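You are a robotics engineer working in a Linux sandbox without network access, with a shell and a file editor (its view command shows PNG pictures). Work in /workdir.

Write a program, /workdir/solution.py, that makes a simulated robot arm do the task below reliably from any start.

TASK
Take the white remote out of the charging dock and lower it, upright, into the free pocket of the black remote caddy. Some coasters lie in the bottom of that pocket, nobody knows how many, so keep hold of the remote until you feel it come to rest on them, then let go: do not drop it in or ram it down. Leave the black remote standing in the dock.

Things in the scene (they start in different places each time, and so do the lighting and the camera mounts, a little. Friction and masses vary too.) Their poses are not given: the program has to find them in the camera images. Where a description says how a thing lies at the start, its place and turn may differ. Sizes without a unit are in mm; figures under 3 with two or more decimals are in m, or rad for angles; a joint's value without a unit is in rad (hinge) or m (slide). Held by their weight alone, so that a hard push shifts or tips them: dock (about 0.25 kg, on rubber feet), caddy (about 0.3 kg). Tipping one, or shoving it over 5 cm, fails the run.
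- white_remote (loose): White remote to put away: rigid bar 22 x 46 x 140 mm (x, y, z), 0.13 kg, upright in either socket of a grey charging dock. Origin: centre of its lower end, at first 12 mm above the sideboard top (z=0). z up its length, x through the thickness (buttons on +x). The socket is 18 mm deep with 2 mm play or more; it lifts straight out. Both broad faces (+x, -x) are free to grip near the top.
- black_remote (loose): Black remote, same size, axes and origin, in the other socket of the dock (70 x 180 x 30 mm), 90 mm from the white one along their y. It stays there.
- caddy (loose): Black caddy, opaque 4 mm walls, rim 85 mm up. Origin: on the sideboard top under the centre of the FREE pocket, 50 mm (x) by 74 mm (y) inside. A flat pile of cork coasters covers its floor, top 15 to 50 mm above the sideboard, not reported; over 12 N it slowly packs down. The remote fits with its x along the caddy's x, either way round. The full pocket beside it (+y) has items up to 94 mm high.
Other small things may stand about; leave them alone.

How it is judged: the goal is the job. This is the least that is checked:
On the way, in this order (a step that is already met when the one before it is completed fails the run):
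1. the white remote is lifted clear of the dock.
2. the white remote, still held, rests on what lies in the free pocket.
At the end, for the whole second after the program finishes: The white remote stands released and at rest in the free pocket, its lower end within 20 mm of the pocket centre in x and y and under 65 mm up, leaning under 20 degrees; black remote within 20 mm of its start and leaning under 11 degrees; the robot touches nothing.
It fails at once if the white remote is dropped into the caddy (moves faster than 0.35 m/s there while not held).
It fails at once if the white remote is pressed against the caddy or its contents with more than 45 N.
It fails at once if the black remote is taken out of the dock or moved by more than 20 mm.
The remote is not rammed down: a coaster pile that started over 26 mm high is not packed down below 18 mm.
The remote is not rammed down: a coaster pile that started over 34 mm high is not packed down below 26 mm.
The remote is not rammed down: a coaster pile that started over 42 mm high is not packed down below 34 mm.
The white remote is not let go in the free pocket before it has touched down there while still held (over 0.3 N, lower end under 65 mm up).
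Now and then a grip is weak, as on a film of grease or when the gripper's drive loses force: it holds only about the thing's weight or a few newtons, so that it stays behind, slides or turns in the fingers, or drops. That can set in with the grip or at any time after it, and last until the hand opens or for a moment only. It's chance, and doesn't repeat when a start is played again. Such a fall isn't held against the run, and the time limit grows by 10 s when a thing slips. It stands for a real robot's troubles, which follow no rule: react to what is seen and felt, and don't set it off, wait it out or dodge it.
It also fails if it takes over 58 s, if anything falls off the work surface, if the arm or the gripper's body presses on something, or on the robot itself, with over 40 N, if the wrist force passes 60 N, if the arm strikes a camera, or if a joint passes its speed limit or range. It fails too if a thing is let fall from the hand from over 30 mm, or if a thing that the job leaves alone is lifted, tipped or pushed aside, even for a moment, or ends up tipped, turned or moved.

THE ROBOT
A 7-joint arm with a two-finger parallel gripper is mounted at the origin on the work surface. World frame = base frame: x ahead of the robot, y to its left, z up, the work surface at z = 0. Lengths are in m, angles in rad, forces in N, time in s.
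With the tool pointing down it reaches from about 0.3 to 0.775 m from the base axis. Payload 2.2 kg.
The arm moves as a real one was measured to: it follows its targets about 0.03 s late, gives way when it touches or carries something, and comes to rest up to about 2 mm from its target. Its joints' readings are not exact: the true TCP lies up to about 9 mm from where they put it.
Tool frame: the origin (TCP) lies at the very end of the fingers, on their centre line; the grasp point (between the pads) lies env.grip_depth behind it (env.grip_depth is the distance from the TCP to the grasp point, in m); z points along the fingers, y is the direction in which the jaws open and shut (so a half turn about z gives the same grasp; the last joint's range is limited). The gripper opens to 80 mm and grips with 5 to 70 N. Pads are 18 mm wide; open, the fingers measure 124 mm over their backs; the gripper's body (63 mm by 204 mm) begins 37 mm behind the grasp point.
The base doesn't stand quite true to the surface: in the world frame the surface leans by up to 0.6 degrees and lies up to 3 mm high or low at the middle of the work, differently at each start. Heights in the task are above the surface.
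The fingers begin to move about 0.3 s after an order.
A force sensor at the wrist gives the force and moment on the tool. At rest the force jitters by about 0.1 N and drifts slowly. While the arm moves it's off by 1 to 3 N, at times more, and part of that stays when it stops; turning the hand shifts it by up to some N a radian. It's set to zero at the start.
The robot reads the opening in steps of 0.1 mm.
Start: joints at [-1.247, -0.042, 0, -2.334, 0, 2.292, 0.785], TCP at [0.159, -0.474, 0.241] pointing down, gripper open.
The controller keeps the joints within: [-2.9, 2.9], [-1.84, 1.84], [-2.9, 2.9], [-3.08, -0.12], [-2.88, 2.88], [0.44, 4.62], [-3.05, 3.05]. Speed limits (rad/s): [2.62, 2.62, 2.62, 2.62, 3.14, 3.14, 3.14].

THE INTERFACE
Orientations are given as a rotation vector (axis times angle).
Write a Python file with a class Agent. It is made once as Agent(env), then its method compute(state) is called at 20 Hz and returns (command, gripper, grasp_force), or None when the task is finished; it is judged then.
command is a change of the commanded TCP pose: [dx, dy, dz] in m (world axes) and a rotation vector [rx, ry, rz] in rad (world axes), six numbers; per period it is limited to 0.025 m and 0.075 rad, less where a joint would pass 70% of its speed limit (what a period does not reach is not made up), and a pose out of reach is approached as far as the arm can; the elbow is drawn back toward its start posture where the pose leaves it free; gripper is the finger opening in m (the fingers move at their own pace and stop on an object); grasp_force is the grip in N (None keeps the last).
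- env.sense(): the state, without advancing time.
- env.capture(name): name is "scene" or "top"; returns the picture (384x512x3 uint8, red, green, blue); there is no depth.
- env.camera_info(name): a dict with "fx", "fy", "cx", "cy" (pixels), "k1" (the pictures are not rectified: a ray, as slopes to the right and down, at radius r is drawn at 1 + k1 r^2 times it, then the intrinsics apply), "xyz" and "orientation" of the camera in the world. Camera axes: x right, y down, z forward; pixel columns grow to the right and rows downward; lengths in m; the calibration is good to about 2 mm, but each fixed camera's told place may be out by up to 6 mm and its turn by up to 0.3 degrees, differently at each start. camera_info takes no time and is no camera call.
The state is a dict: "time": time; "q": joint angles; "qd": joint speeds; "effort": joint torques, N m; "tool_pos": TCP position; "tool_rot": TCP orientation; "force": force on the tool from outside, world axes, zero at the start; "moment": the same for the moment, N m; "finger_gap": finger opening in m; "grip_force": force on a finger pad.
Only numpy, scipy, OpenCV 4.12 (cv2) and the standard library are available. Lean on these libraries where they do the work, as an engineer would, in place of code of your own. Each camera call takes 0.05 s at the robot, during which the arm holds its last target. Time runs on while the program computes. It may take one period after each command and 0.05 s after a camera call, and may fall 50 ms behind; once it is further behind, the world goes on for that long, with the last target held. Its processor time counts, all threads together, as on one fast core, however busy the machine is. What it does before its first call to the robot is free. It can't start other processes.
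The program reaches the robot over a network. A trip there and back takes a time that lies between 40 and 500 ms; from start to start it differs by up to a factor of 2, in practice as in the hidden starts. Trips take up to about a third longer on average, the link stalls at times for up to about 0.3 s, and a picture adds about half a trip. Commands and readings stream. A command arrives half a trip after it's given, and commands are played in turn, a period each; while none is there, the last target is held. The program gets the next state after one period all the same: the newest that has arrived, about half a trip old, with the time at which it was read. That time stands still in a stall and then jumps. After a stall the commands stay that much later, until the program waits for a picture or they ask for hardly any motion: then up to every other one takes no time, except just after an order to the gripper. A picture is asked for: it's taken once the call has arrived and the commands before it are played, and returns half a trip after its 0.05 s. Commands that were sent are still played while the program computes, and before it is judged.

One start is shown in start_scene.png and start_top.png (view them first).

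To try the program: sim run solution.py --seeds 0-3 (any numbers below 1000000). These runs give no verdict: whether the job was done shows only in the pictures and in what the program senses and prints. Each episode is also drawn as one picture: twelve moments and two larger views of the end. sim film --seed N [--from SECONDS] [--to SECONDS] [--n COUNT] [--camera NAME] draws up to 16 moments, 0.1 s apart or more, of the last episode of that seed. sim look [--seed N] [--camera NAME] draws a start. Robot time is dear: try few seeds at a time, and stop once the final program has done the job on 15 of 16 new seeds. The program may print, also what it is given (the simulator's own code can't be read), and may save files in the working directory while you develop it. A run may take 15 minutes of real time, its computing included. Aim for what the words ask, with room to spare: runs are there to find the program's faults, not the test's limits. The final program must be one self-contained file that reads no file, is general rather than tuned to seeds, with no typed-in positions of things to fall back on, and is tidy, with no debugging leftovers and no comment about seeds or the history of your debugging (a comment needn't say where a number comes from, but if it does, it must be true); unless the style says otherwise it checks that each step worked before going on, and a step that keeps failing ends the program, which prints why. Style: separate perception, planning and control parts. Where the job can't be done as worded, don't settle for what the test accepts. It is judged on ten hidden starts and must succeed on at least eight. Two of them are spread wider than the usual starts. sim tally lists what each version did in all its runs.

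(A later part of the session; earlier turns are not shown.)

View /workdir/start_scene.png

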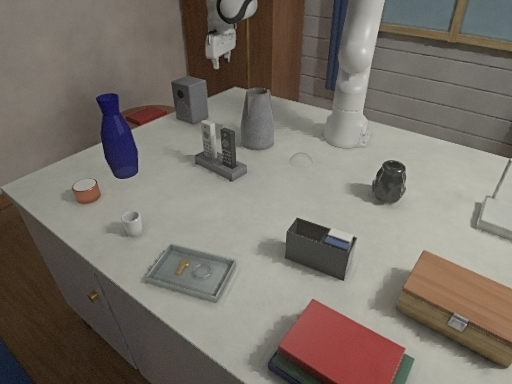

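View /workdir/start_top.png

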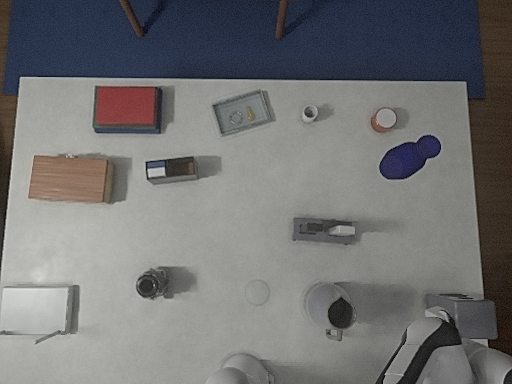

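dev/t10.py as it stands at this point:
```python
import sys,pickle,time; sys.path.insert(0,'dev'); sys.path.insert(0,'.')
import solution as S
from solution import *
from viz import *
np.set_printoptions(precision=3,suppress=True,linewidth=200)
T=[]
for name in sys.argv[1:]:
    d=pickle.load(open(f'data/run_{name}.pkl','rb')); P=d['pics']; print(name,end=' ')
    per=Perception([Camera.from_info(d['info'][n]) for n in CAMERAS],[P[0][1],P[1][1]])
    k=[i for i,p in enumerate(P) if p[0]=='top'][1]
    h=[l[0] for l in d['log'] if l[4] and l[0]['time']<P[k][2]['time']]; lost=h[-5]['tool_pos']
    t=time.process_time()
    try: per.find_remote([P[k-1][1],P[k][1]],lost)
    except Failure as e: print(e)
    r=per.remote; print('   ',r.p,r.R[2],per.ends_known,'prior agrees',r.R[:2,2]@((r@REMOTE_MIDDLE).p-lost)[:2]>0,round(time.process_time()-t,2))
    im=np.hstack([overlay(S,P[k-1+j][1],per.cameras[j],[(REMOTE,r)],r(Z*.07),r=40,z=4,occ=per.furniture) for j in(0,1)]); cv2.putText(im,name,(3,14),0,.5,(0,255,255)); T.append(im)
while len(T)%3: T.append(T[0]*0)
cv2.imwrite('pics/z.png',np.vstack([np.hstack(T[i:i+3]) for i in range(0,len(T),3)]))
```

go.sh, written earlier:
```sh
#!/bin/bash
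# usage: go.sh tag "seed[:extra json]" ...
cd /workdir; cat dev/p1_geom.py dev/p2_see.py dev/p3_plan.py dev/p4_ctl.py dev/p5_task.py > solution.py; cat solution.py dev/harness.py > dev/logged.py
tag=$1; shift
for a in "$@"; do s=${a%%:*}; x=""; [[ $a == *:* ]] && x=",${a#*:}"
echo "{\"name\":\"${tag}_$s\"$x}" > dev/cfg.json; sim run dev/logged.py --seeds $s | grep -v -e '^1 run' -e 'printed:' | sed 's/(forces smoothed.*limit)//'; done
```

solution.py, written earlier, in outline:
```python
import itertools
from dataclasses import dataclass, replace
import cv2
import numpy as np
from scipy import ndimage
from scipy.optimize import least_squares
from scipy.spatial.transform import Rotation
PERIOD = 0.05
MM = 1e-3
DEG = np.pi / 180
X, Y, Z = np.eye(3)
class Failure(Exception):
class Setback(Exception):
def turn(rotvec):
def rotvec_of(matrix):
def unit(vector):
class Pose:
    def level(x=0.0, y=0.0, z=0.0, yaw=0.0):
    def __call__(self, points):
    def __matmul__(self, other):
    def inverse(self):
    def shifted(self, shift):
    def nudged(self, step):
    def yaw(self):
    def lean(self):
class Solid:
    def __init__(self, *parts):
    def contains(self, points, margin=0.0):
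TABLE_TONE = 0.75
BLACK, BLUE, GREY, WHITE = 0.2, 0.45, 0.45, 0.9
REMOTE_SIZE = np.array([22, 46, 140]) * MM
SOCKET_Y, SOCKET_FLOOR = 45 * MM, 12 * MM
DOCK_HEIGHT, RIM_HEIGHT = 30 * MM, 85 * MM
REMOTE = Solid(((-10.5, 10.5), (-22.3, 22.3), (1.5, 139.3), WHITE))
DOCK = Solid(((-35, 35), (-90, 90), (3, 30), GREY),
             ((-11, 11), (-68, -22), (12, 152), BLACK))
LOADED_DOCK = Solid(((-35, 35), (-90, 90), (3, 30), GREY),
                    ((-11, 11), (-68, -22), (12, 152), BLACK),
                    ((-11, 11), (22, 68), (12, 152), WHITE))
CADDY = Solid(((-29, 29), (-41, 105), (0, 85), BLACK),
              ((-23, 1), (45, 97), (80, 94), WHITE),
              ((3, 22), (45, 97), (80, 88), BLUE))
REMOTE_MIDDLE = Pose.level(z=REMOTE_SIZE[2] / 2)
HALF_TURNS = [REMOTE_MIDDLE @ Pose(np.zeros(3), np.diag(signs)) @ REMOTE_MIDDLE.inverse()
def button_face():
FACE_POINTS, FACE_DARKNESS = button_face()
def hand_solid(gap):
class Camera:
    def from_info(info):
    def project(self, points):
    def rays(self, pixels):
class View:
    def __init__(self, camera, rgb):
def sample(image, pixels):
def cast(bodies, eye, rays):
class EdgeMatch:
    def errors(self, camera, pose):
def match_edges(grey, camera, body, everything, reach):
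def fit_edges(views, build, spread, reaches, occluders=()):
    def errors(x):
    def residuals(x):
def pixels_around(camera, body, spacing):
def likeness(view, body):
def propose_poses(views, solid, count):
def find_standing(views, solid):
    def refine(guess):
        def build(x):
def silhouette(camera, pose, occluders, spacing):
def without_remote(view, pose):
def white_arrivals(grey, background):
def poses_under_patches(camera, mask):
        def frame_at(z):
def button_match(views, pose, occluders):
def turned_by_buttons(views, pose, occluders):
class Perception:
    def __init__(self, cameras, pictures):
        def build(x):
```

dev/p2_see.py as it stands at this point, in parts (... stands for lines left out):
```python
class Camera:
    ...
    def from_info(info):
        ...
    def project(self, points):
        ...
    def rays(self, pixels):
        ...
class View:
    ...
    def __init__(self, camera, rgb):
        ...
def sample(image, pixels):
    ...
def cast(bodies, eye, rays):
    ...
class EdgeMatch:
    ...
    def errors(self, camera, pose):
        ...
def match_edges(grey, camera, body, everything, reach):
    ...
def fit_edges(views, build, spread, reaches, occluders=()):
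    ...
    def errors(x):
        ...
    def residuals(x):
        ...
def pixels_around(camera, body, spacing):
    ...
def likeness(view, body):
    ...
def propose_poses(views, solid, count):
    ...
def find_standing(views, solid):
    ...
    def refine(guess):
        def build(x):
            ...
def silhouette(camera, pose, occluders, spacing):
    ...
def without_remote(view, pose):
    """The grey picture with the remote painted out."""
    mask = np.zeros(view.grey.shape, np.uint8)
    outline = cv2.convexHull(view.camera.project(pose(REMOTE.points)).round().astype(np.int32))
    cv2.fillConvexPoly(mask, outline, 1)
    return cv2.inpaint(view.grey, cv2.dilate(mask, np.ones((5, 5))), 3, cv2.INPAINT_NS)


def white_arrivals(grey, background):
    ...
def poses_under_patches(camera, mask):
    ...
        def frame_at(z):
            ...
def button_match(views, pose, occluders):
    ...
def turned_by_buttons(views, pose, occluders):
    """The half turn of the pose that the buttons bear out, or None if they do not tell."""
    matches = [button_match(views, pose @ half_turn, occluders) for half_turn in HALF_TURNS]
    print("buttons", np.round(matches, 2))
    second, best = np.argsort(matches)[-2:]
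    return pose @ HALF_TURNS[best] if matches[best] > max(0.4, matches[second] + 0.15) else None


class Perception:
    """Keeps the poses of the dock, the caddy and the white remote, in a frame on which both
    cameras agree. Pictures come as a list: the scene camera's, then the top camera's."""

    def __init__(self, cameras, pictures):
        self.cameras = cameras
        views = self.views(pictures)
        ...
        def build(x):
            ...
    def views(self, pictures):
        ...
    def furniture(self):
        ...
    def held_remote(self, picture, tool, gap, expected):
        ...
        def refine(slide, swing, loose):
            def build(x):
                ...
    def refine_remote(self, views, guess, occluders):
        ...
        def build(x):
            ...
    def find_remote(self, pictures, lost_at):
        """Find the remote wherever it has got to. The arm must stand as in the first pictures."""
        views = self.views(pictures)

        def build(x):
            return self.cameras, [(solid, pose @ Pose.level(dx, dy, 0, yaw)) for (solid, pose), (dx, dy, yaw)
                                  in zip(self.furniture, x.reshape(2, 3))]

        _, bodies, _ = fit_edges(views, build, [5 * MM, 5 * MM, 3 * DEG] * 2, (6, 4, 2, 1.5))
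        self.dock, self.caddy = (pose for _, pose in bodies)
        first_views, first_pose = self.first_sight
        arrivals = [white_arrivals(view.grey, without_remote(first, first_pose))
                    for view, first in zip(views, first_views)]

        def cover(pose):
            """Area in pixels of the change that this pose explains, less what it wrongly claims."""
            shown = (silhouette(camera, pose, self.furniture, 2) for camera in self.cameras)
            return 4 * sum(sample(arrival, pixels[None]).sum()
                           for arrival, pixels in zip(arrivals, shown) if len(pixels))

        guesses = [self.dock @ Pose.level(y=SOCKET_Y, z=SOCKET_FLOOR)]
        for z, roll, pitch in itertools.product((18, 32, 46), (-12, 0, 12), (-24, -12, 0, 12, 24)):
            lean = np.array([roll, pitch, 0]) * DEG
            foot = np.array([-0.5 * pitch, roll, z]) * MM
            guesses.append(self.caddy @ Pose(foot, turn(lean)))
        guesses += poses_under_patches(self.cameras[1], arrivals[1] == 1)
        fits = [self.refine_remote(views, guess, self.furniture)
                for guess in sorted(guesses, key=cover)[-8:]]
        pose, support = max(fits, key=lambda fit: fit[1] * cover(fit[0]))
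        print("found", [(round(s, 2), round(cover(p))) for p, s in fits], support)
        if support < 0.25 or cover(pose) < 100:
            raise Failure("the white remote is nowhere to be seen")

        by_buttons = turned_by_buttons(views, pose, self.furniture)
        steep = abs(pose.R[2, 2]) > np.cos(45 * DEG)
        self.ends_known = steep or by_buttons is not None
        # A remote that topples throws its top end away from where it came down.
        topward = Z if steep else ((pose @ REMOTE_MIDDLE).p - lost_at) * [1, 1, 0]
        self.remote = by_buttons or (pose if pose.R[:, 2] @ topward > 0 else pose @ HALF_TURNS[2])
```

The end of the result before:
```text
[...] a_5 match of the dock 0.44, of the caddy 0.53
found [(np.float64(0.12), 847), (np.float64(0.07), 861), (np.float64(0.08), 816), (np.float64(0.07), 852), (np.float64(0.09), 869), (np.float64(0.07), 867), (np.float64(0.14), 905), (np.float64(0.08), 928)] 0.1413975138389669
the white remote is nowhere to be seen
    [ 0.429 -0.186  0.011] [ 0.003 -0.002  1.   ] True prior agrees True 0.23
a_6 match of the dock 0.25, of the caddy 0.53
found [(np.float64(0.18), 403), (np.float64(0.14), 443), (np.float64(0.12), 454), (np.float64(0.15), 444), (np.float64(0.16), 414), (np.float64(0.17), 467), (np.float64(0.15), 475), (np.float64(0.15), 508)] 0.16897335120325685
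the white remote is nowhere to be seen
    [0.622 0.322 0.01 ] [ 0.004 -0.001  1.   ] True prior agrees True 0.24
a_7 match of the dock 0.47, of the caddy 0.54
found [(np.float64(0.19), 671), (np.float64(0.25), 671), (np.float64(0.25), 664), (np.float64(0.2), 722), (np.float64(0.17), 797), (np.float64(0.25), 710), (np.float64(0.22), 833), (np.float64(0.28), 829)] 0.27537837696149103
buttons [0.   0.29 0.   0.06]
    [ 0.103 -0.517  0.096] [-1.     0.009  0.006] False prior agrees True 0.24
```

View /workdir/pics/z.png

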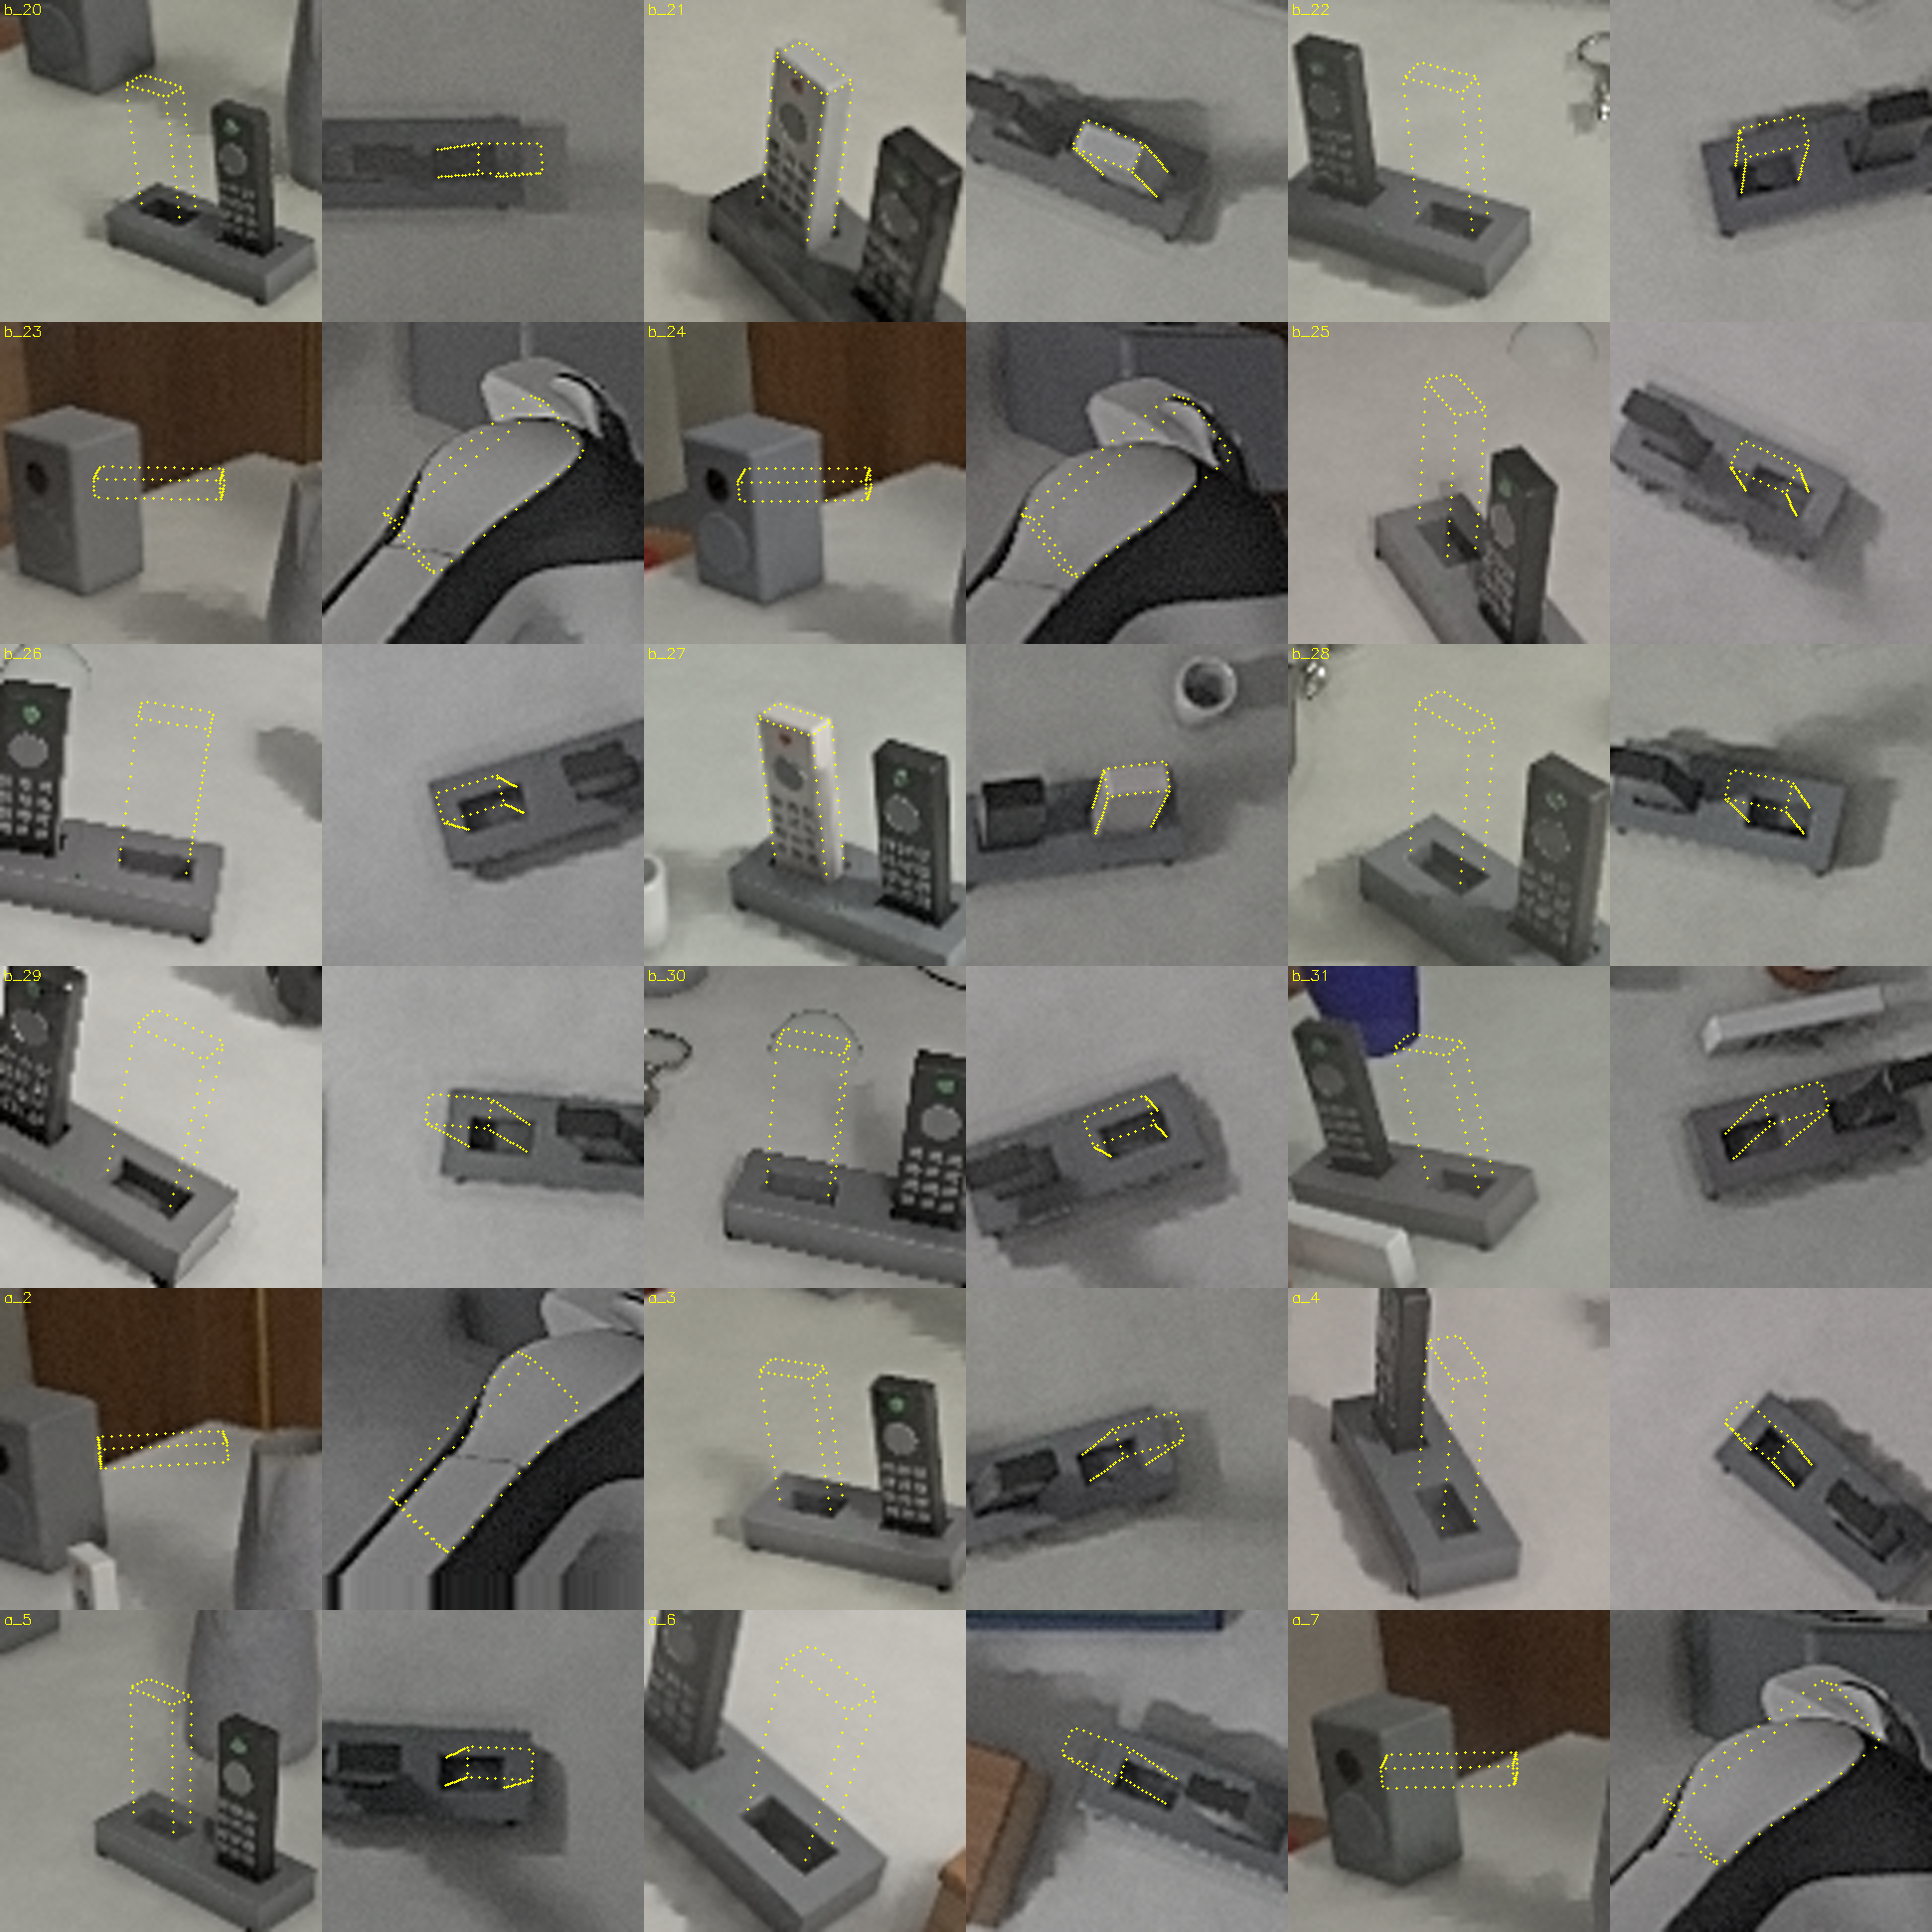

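```bash
cd /workdir; python3 - <<'E'
p='dev/p2_see.py'; s=open(p).read()
s=s.replace('''        guesses += poses_under_patches(self.cameras[1], arrivals[1] == 1)
''','''        around = lost_at * [1, 1, 0] + [turn(angle * DEG * Z) @ X * 0.4 for angle in range(0, 360, 15)]
        around[:, 0] = np.maximum(around[:, 0], CLEAR_OF_ARM)
        region = np.zeros(arrivals[1].shape, np.uint8)
        cv2.fillConvexPoly(region, self.cameras[1].project(around).astype(np.int32), 1)
        guesses += poses_under_patches(self.cameras[1], region * arrivals[1] == 1)
''').replace("class Perception:","CLEAR_OF_ARM = 0.29     # from this x on, the parked arm does not show in the top view\n\n\nclass Perception:").replace("round(s, 2)","round(float(s), 2)").replace("    return cv2.inpaint(view.grey, cv2.dilate(mask, np.ones((5, 5))), 3, cv2.INPAINT_NS)","    return cv2.inpaint(view.grey, cv2.dilate(mask, np.ones((5, 5))), 3, cv2.INPAINT_NS)")
open(p,'w').write(s)
E
dev/go.sh x;OMP_NUM_THREADS=1 python3 dev/t10.py b_{20..31} a_{2..7}
```

View /workdir/pics/z.png

```text
b_20 match of the dock 0.42, of the caddy 0.58
found [(0.42, 254), (0.48, 218), (0.48, 231), (0.36, 260), (0.6, 261), (0.35, 269), (0.4, 267), (0.61, 334)] 0.6125660487752175
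buttons [0.82 0.   0.2  0.  ]
    [0.547 0.093 0.014] [-0.016 -0.035  0.999] True prior agrees True 0.22
b_21 match of the dock 0.31, of the caddy 0.50
found [(0.49, 92), (0.27, 86), (0.31, 84), (0.38, 86), (0.36, 115), (0.32, 129), (0.54, 308), (0.59, 248)] 0.5401683136465406
buttons [0.   0.   0.24 0.  ]
    [ 0.593  0.191 -0.007] [ 0.005 -0.025  1.   ] True prior agrees True 0.23
b_22 match of the dock 0.41, of the caddy 0.44
found [(0.12, 187), (0.15, 83), (0.18, 257), (0.2, 194), (0.21, 37), (0.22, 191), (0.17, 263), (0.16, 237)] 0.18226512409771242
the white remote is nowhere to be seen
    [ 0.623 -0.078  0.01 ] [-0.004 -0.002  1.   ] True prior agrees False 0.23
b_23 match of the dock 0.27, of the caddy 0.47
found [(0.3, 212), (0.21, 337), (0.25, 389), (0.29, 473), (0.39, 509), (0.29, 476), (0.23, 462), (0.5, 514)] 0.4995275522880188
buttons [0.   0.09 0.   0.72]
    [0.623 0.109 0.022] [-0.023  1.     0.002] True prior agrees True 0.23
b_24 match of the dock 0.42, of the caddy 0.48
found [(0.26, 548), (0.28, 515), (0.3, 448), (0.42, 577), (0.26, 622), (0.53, 702), (0.3, 531), (0.3, 630)] 0.5323024659139034
buttons [0.15 0.   0.5  0.  ]
    [0.661 0.148 0.022] [ 0.021 -1.     0.007] True prior agrees True 0.24
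b_25 match of the dock 0.34, of the caddy 0.60
found [(0.31, -112), (0.23, -105), (0.22, -122), (0.26, -132), (0.21, -136), (0.26, -73), (0.29, -44), (0.1, 40)] 0.09598259532745322
the white remote is nowhere to be seen
    [0.55  0.058 0.008] [0.004 0.008 1.   ] True prior agrees True 0.23
b_26 match of the dock 0.34, of the caddy 0.44
found [(0.36, 379), (0.41, 326), (0.29, 301), (0.43, 342), (0.53, 361), (0.48, 374), (0.55, 394), (0.5, 400)] 0.5534506869897782
buttons [0.41 0.   0.33 0.36]
    [ 0.6   -0.269  0.042] [-0.005 -0.005  1.   ] True prior agrees False 0.21
b_27 match of the dock 0.38, of the caddy 0.47
found [(0.2, -223), (0.19, -63), (0.29, -113), (0.26, -97), (0.22, -62), (0.39, 200), (0.48, 300), (0.55, 363)] 0.548368787896504
buttons [0.   0.46 0.   0.13]
    [ 0.661 -0.109  0.01 ] [0.015 0.005 1.   ] True prior agrees True 0.23
b_28 match of the dock 0.32, of the caddy 0.53
found [(0.16, 421), (0.1, 477), (0.12, 509), (0.12, 566), (0.12, 636), (0.11, 579), (0.1, 636), (0.16, 713)] 0.1573700039373188
the white remote is nowhere to be seen
    [0.565 0.126 0.011] [-0.006  0.004  1.   ] True prior agrees True 0.23
b_29 match of the dock 0.34, of the caddy 0.55
found [(0.14, -246), (0.21, -280), (0.19, -243), (0.22, -236), (0.2, -219), (0.14, -243), (0.17, -199), (0.18, -220)] 0.1351563463580204
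the white remote is nowhere to be seen
    [0.572 0.255 0.006] [ 0.002 -0.012  1.   ] True prior agrees True 0.22
b_30 match of the dock 0.38, of the caddy 0.58
found [(0.06, 838), (0.07, 850), (0.05, 892), (0.06, 894), (0.06, 939), (0.06, 979), (0.09, 948), (0.07, 1077)] 0.08579142702944818
the white remote is nowhere to be seen
    [0.46  0.069 0.009] [-0.003  0.008  1.   ] True prior agrees True 0.22
b_31 match of the dock 0.40, of the caddy 0.42
found [(0.31, 423), (0.32, 456), (0.55, 506), (0.45, 457), (0.37, 348), (0.34, 496), (0.57, 521), (0.39, 524)] 0.5699953173358508
buttons [0.37 0.07 0.44 0.23]
    [ 0.727 -0.272  0.024] [ 0.023 -1.     0.001] False prior agrees True 0.23
a_2 match of the dock 0.35, of the caddy 0.43
found [(0.28, 262), (0.62, 387), (0.56, 326), (0.45, 294), (0.71, 396), (0.71, 389), (0.61, 368), (0.72, 390)] 0.7143911854097664
buttons [0.5  0.   0.08 0.  ]
    [ 0.466 -0.274  0.036] [0.008 0.005 1.   ] True prior agrees True 0.22
a_3 match of the dock 0.38, of the caddy 0.48
found [(0.4, 338), (0.65, 358), (0.48, 365), (0.68, 466), (0.68, 468), (0.65, 461), (0.63, 453), (0.68, 469)] 0.6792223885352672
buttons [0.6  0.   0.08 0.  ]
    [0.573 0.077 0.036] [ 0.023 -0.013  1.   ] True prior agrees False 0.23
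a_4 match of the dock 0.40, of the caddy 0.58
found [(0.18, 162), (0.61, 466), (0.16, 220), (0.12, 551), (0.13, 624), (0.1, 548), (0.1, 906), (0.12, 934)] 0.6142181374559882
buttons [0.39 0.   0.33 0.39]
    [ 0.643 -0.125  0.046] [0.015 0.004 1.   ] True prior agrees True 0.23
a_5 match of the dock 0.44, of the caddy 0.53
found [(0.54, 276), (0.48, 317), (0.4, 299), (0.4, 300), (0.16, 356), (0.55, 310), (0.65, 424), (0.64, 424)] 0.6450002494756801
buttons [0.69 0.   0.01 0.  ]
    [0.559 0.164 0.032] [-0.013 -0.019  1.   ] True prior agrees True 0.23
a_6 match of the dock 0.25, of the caddy 0.53
found [(0.49, 304), (0.4, 238), (0.36, 257), (0.68, 321), (0.63, 294), (0.44, 211), (0.68, 313), (0.68, 315)] 0.6798170379368722
buttons [0.   0.6  0.   0.14]
    [ 0.512 -0.128  0.024] [ 0.003 -0.01   1.   ] True prior agrees False 0.23
a_7 match of the dock 0.47, of the caddy 0.54
found [(0.48, 264), (0.42, 275), (0.47, 337), (0.49, 357), (0.6, 430), (0.45, 340), (0.51, 341), (0.59, 426)] 0.596249651741714
buttons [0.61 0.   0.2  0.24]
    [0.541 0.234 0.043] [-0.028 -0.043  0.999] True prior agrees False 0.23
```

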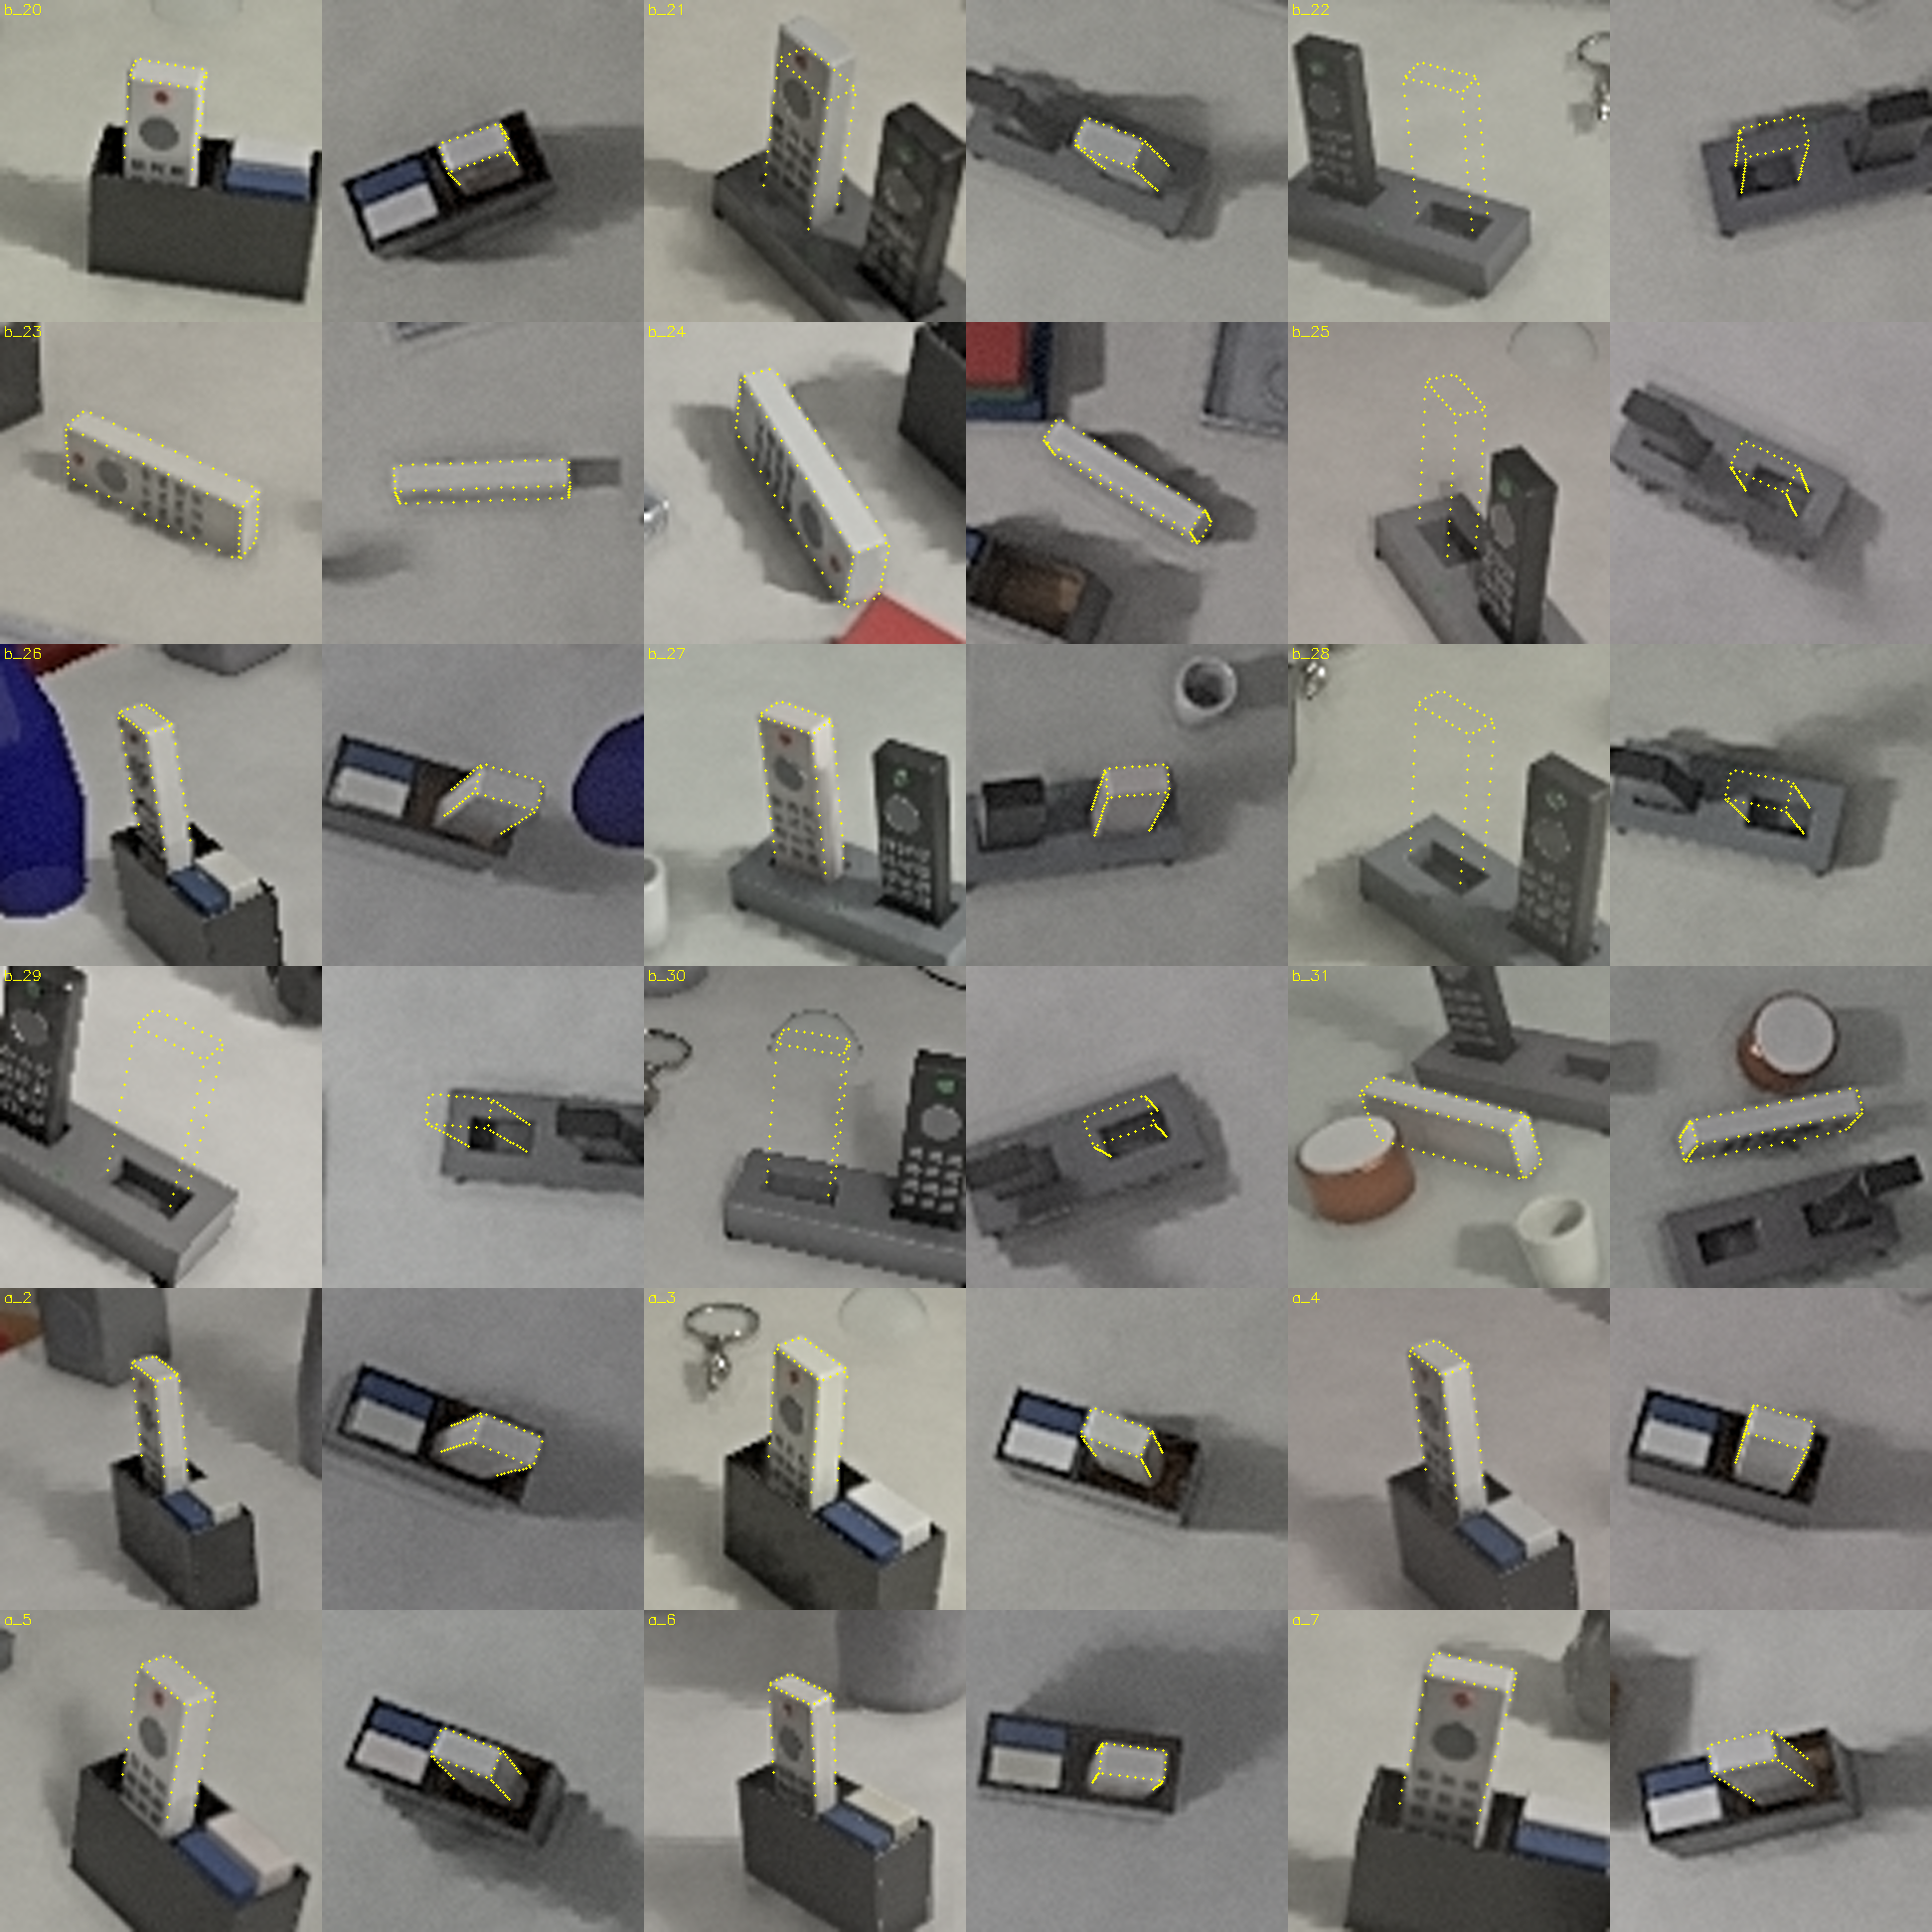

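```bash
cd /workdir; cat > dev/t11.py <<'E'
import sys,pickle,time; sys.path.insert(0,'dev'); sys.path.insert(0,'.')
from solution import *
T=[]
for name in sys.argv[1:]:
    d=pickle.load(open(f'data/run_{name}.pkl','rb')); P=d['pics']
    per=Perception([Camera.from_info(d['info'][n]) for n in CAMERAS],[P[0][1],P[1][1]])
    k=[i for i,p in enumerate(P) if p[0]=='top'][1]
    V=per.views([P[k-1][1],P[k][1]]); row=[]
    for v,f in zip(V,per.first_sight[0]):
        b=without_remote(f,per.remote)
        row+= [np.clip(128+400*np.log((v.grey+10)/(b+10)),0,255),white_arrivals(v.grey,b)*127+127]
    T.append(np.hstack(row)[40:340])
cv2.imwrite('pics/z.png',np.vstack(T))
E
python3 dev/t11.py b_22 b_25 b_28 b_29 b_30
```

View /workdir/pics/z.png

```text
match of the dock 0.41, of the caddy 0.44
match of the dock 0.34, of the caddy 0.60
match of the dock 0.32, of the caddy 0.53
match of the dock 0.34, of the caddy 0.55
match of the dock 0.38, of the caddy 0.58
[ WARN:0@3.162] global loadsave.cpp:1063 imwrite_ Unsupported depth image for selected encoder is fallbacked to CV_8U.
```

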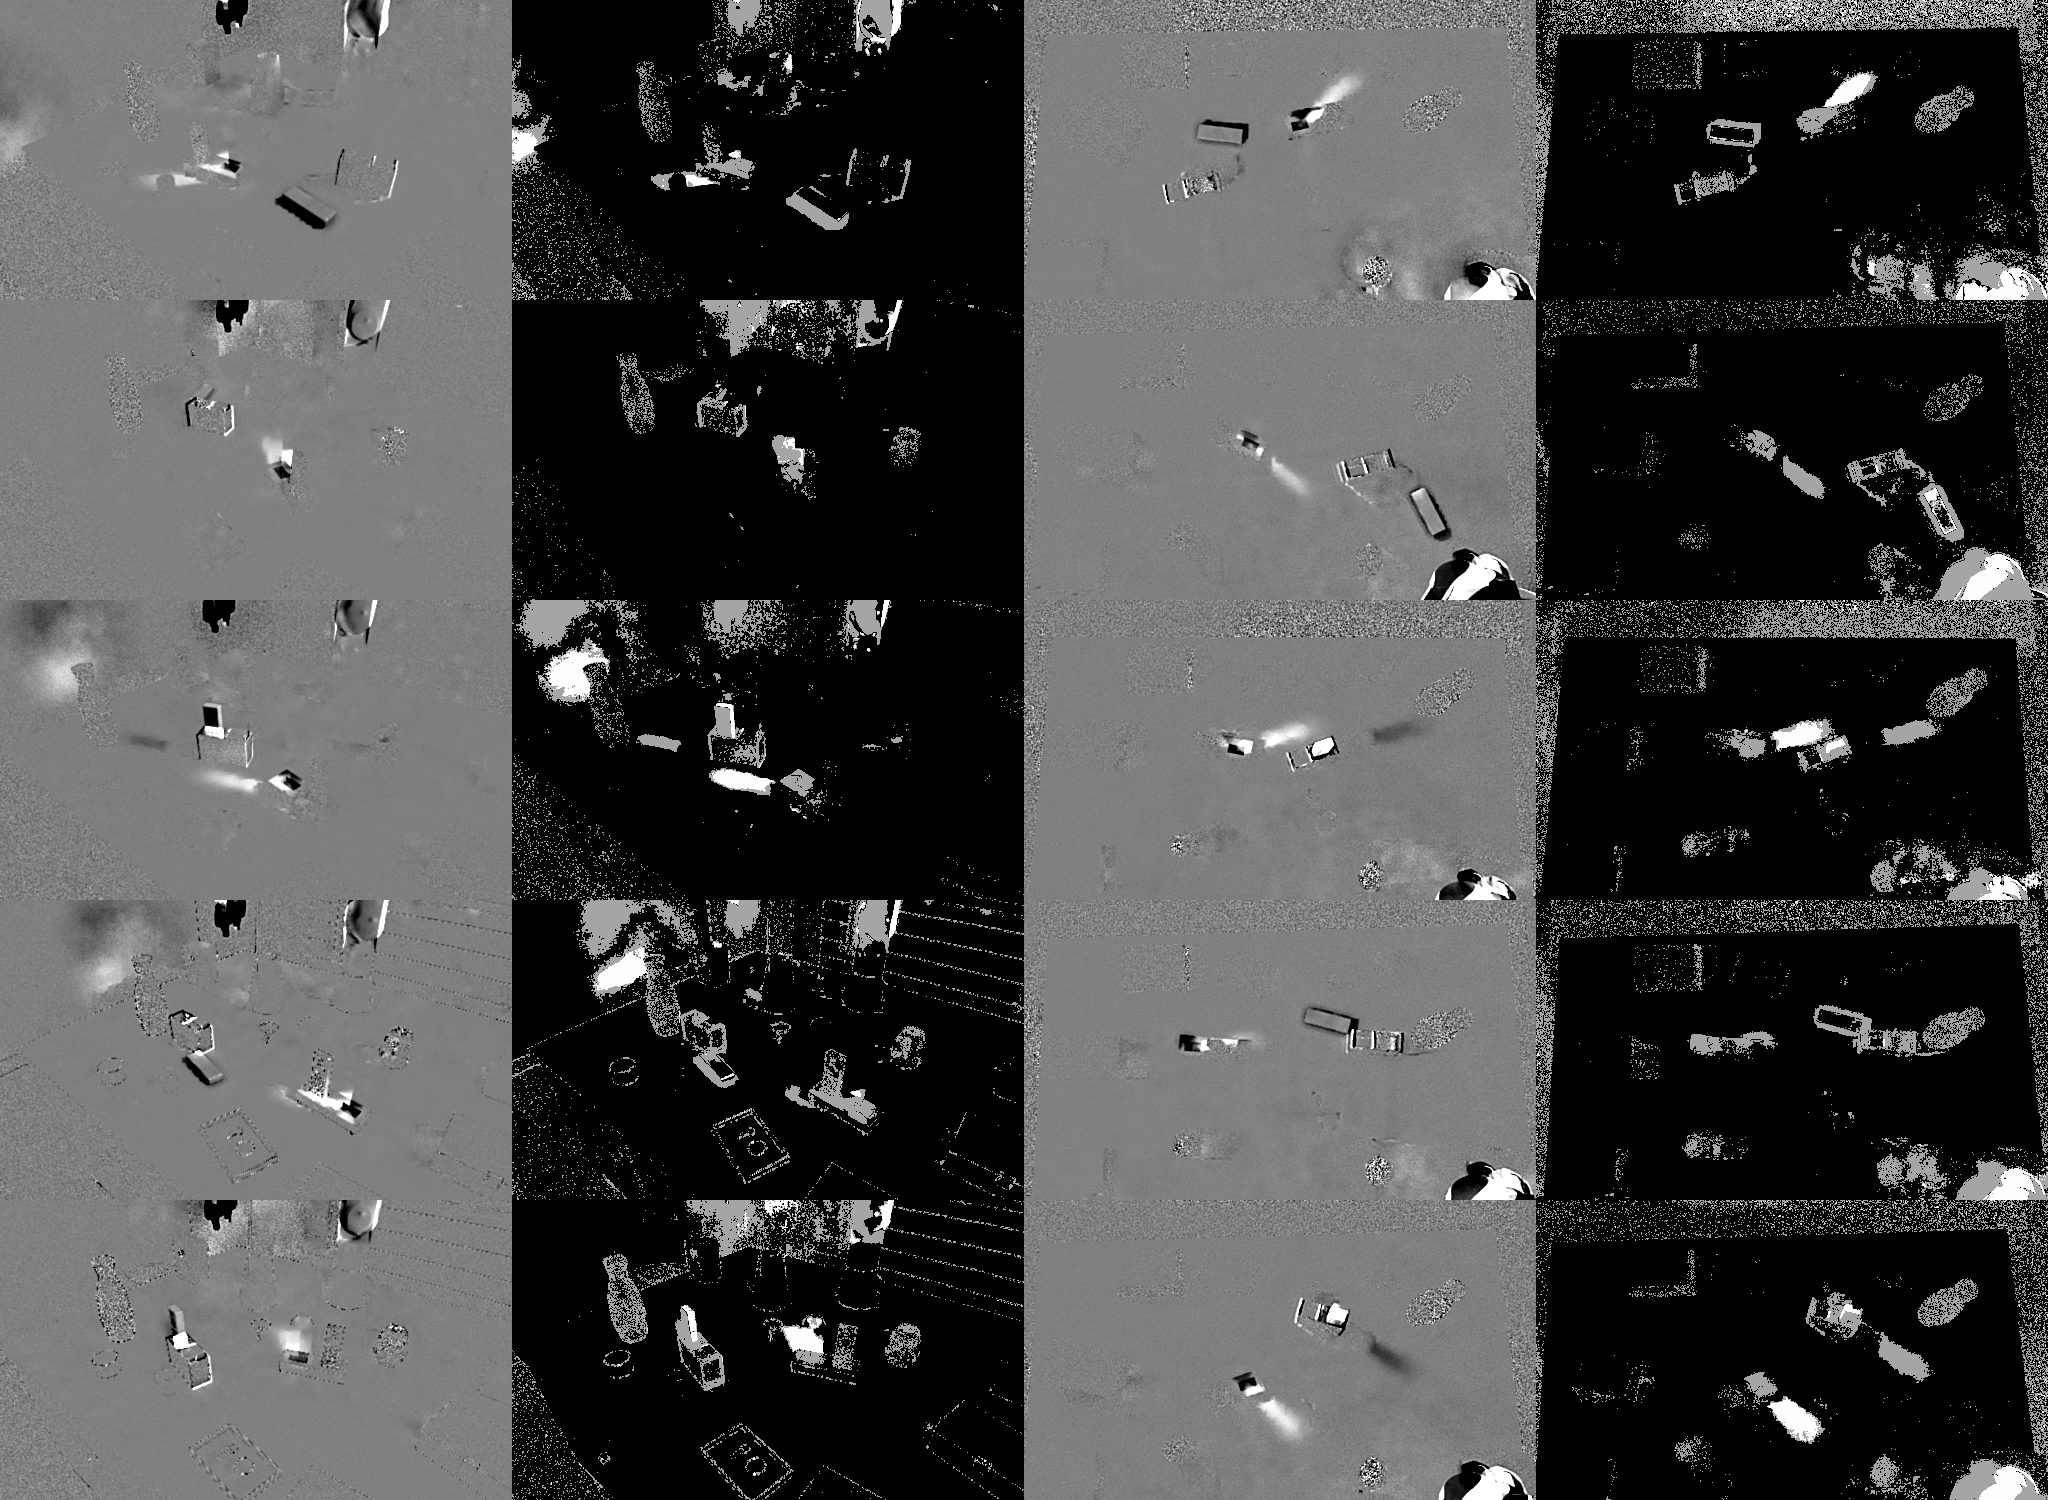

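```bash
cd /workdir; cat > dev/t12.py <<'E'
import sys,pickle,time,io,contextlib; sys.path.insert(0,'dev'); sys.path.insert(0,'.')
from solution import *
np.set_printoptions(precision=1,suppress=True,linewidth=200)
for name in sys.argv[1:]:
    d=pickle.load(open(f'data/run_{name}.pkl','rb')); P=d['pics']
    with contextlib.redirect_stdout(io.StringIO()): per=Perception([Camera.from_info(d['info'][n]) for n in CAMERAS],[P[0][1],P[1][1]])
    print(name,end=' ')
    for n,im,st in P:
        k=CAMERAS.index(n); v=[View(per.cameras[k],im)]; o=[]
        for so,p in per.furniture:
            _,b,q=fit_edges(v,lambda x:([per.cameras[k]],[(so,p@Pose.level(x[0],x[1],0,x[2]))]),[.01,.01,.1],(5,3,2,1.5)); r=p.inverse()@b[0][1]; o+=[*r.p[:2]*1e3,r.yaw/DEG]
        print('\n    ',n,'%.1f'%st['time'],np.array(o),end='')
    print()
E
python3 dev/t12.py b_21 b_22 b_27 b_28 a_3 a_6
```

```text
b_21 
     scene 0.1 [ 0.1  0.1 -0.3  0.1 -0.2  0.2]
     top 0.2 [ 0.3  0.5  0.  -0.3  0.  -0.4]
     scene 13.2 [-0.1 -0.  -0.   0.2 -1.2  0.2]
     scene 20.0 [ 0.3  0.2 -0.4  0.1 -2.1  0.1]
     top 20.1 [ 0.6  0.7 -0.1 -0.3 -1.9 -0.3]
b_22 
     scene 0.1 [ 1.2  0.1 -1.1 -0.6  0.1 -0.1]
     top 0.2 [-0.3 -0.   0.2  0.4 -0.1  0.2]
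     scene 12.7 [ 0.9  0.2 -1.  -0.4 -1.2  0.3]
     scene 19.4 [ 0.7  0.1 -0.7 -0.5 -1.9  0.3]
     top 19.5 [-0.6  0.1 -0.   0.5 -2.1  0.1]
b_27 
     scene 0.1 [-0.9 -0.4  0.1 -0.6 -0.2 -0.2]
     top 0.3 [0.3 0.1 0.3 0.9 0.1 0.6]
     scene 13.1 [-0.7 -0.3 -0.  -0.5 -2.1 -0.2]
     scene 18.7 [-0.7 -0.3  0.1 -0.4 -2.7 -0.4]
     top 18.9 [ 0.2  0.1  0.4  0.6 -2.2  0.4]
b_28 
     scene 0.1 [-0.2 -0.  -0.1  0.3  0.1  0.6]
     top 0.2 [ 0.1  0.5  1.1 -0.3 -0.3 -0.4]
     scene 13.2 [-0.1  0.  -0.2  0.6 -1.5  0.9]
     scene 17.2 [ 0.1  0.1 -0.4  0.6 -2.   0.8]
     scene 18.2 [ 0.1  0.1 -0.5  0.3 -2.2  0.7]
     scene 25.3 [ 0.1  0.1 -0.5  0.3 -2.2  0.6]
     top 25.4 [-0.3  1.2  1.5  0.6 -2.4  0.3]
a_3 
     scene 0.1 [-0.5 -0.1 -0.4 -0.1 -0.2  0.2]
     top 0.2 [ 0.4  0.4  0.1 -0.   0.  -0.1]
     scene 11.1 [-0.7 -0.1 -0.2 -0.3 -2.6  0.1]
     scene 15.5 [-0.3 -0.1 -0.7 -0.7 -3.6 -0.3]
     scene 17.1 [ 0.1  0.2 -0.9 -0.9 -4.1 -0.4]
     scene 28.5 [-0.3 -0.  -0.5  0.1 -5.2  0.4]
     top 28.7 [ 0.7  2.1  0.1 -0.6 -4.8 -0.6]
a_6 
     scene 0.1 [-0.1  0.2 -0.2 -0.2 -0.3 -0.3]
     top 0.3 [ 0.9 -4.1 -1.1  0.1  0.2  0.1]
     scene 14.9 [-0.3  0.3 -1.  -0.3 -1.6  0.2]
     scene 19.6 [-0.4  0.2  0.1 -0.3 -1.9  0.3]
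     scene 22.1 [-0.4  0.3  0.  -0.4 -2.4  0.4]
     scene 36.6 [-0.3  0.1  0.1 -0.2 -3.3  0.5]
     top 36.8 [ 0.9 -3.6 -1.   0.3 -2.7  0.1]
```

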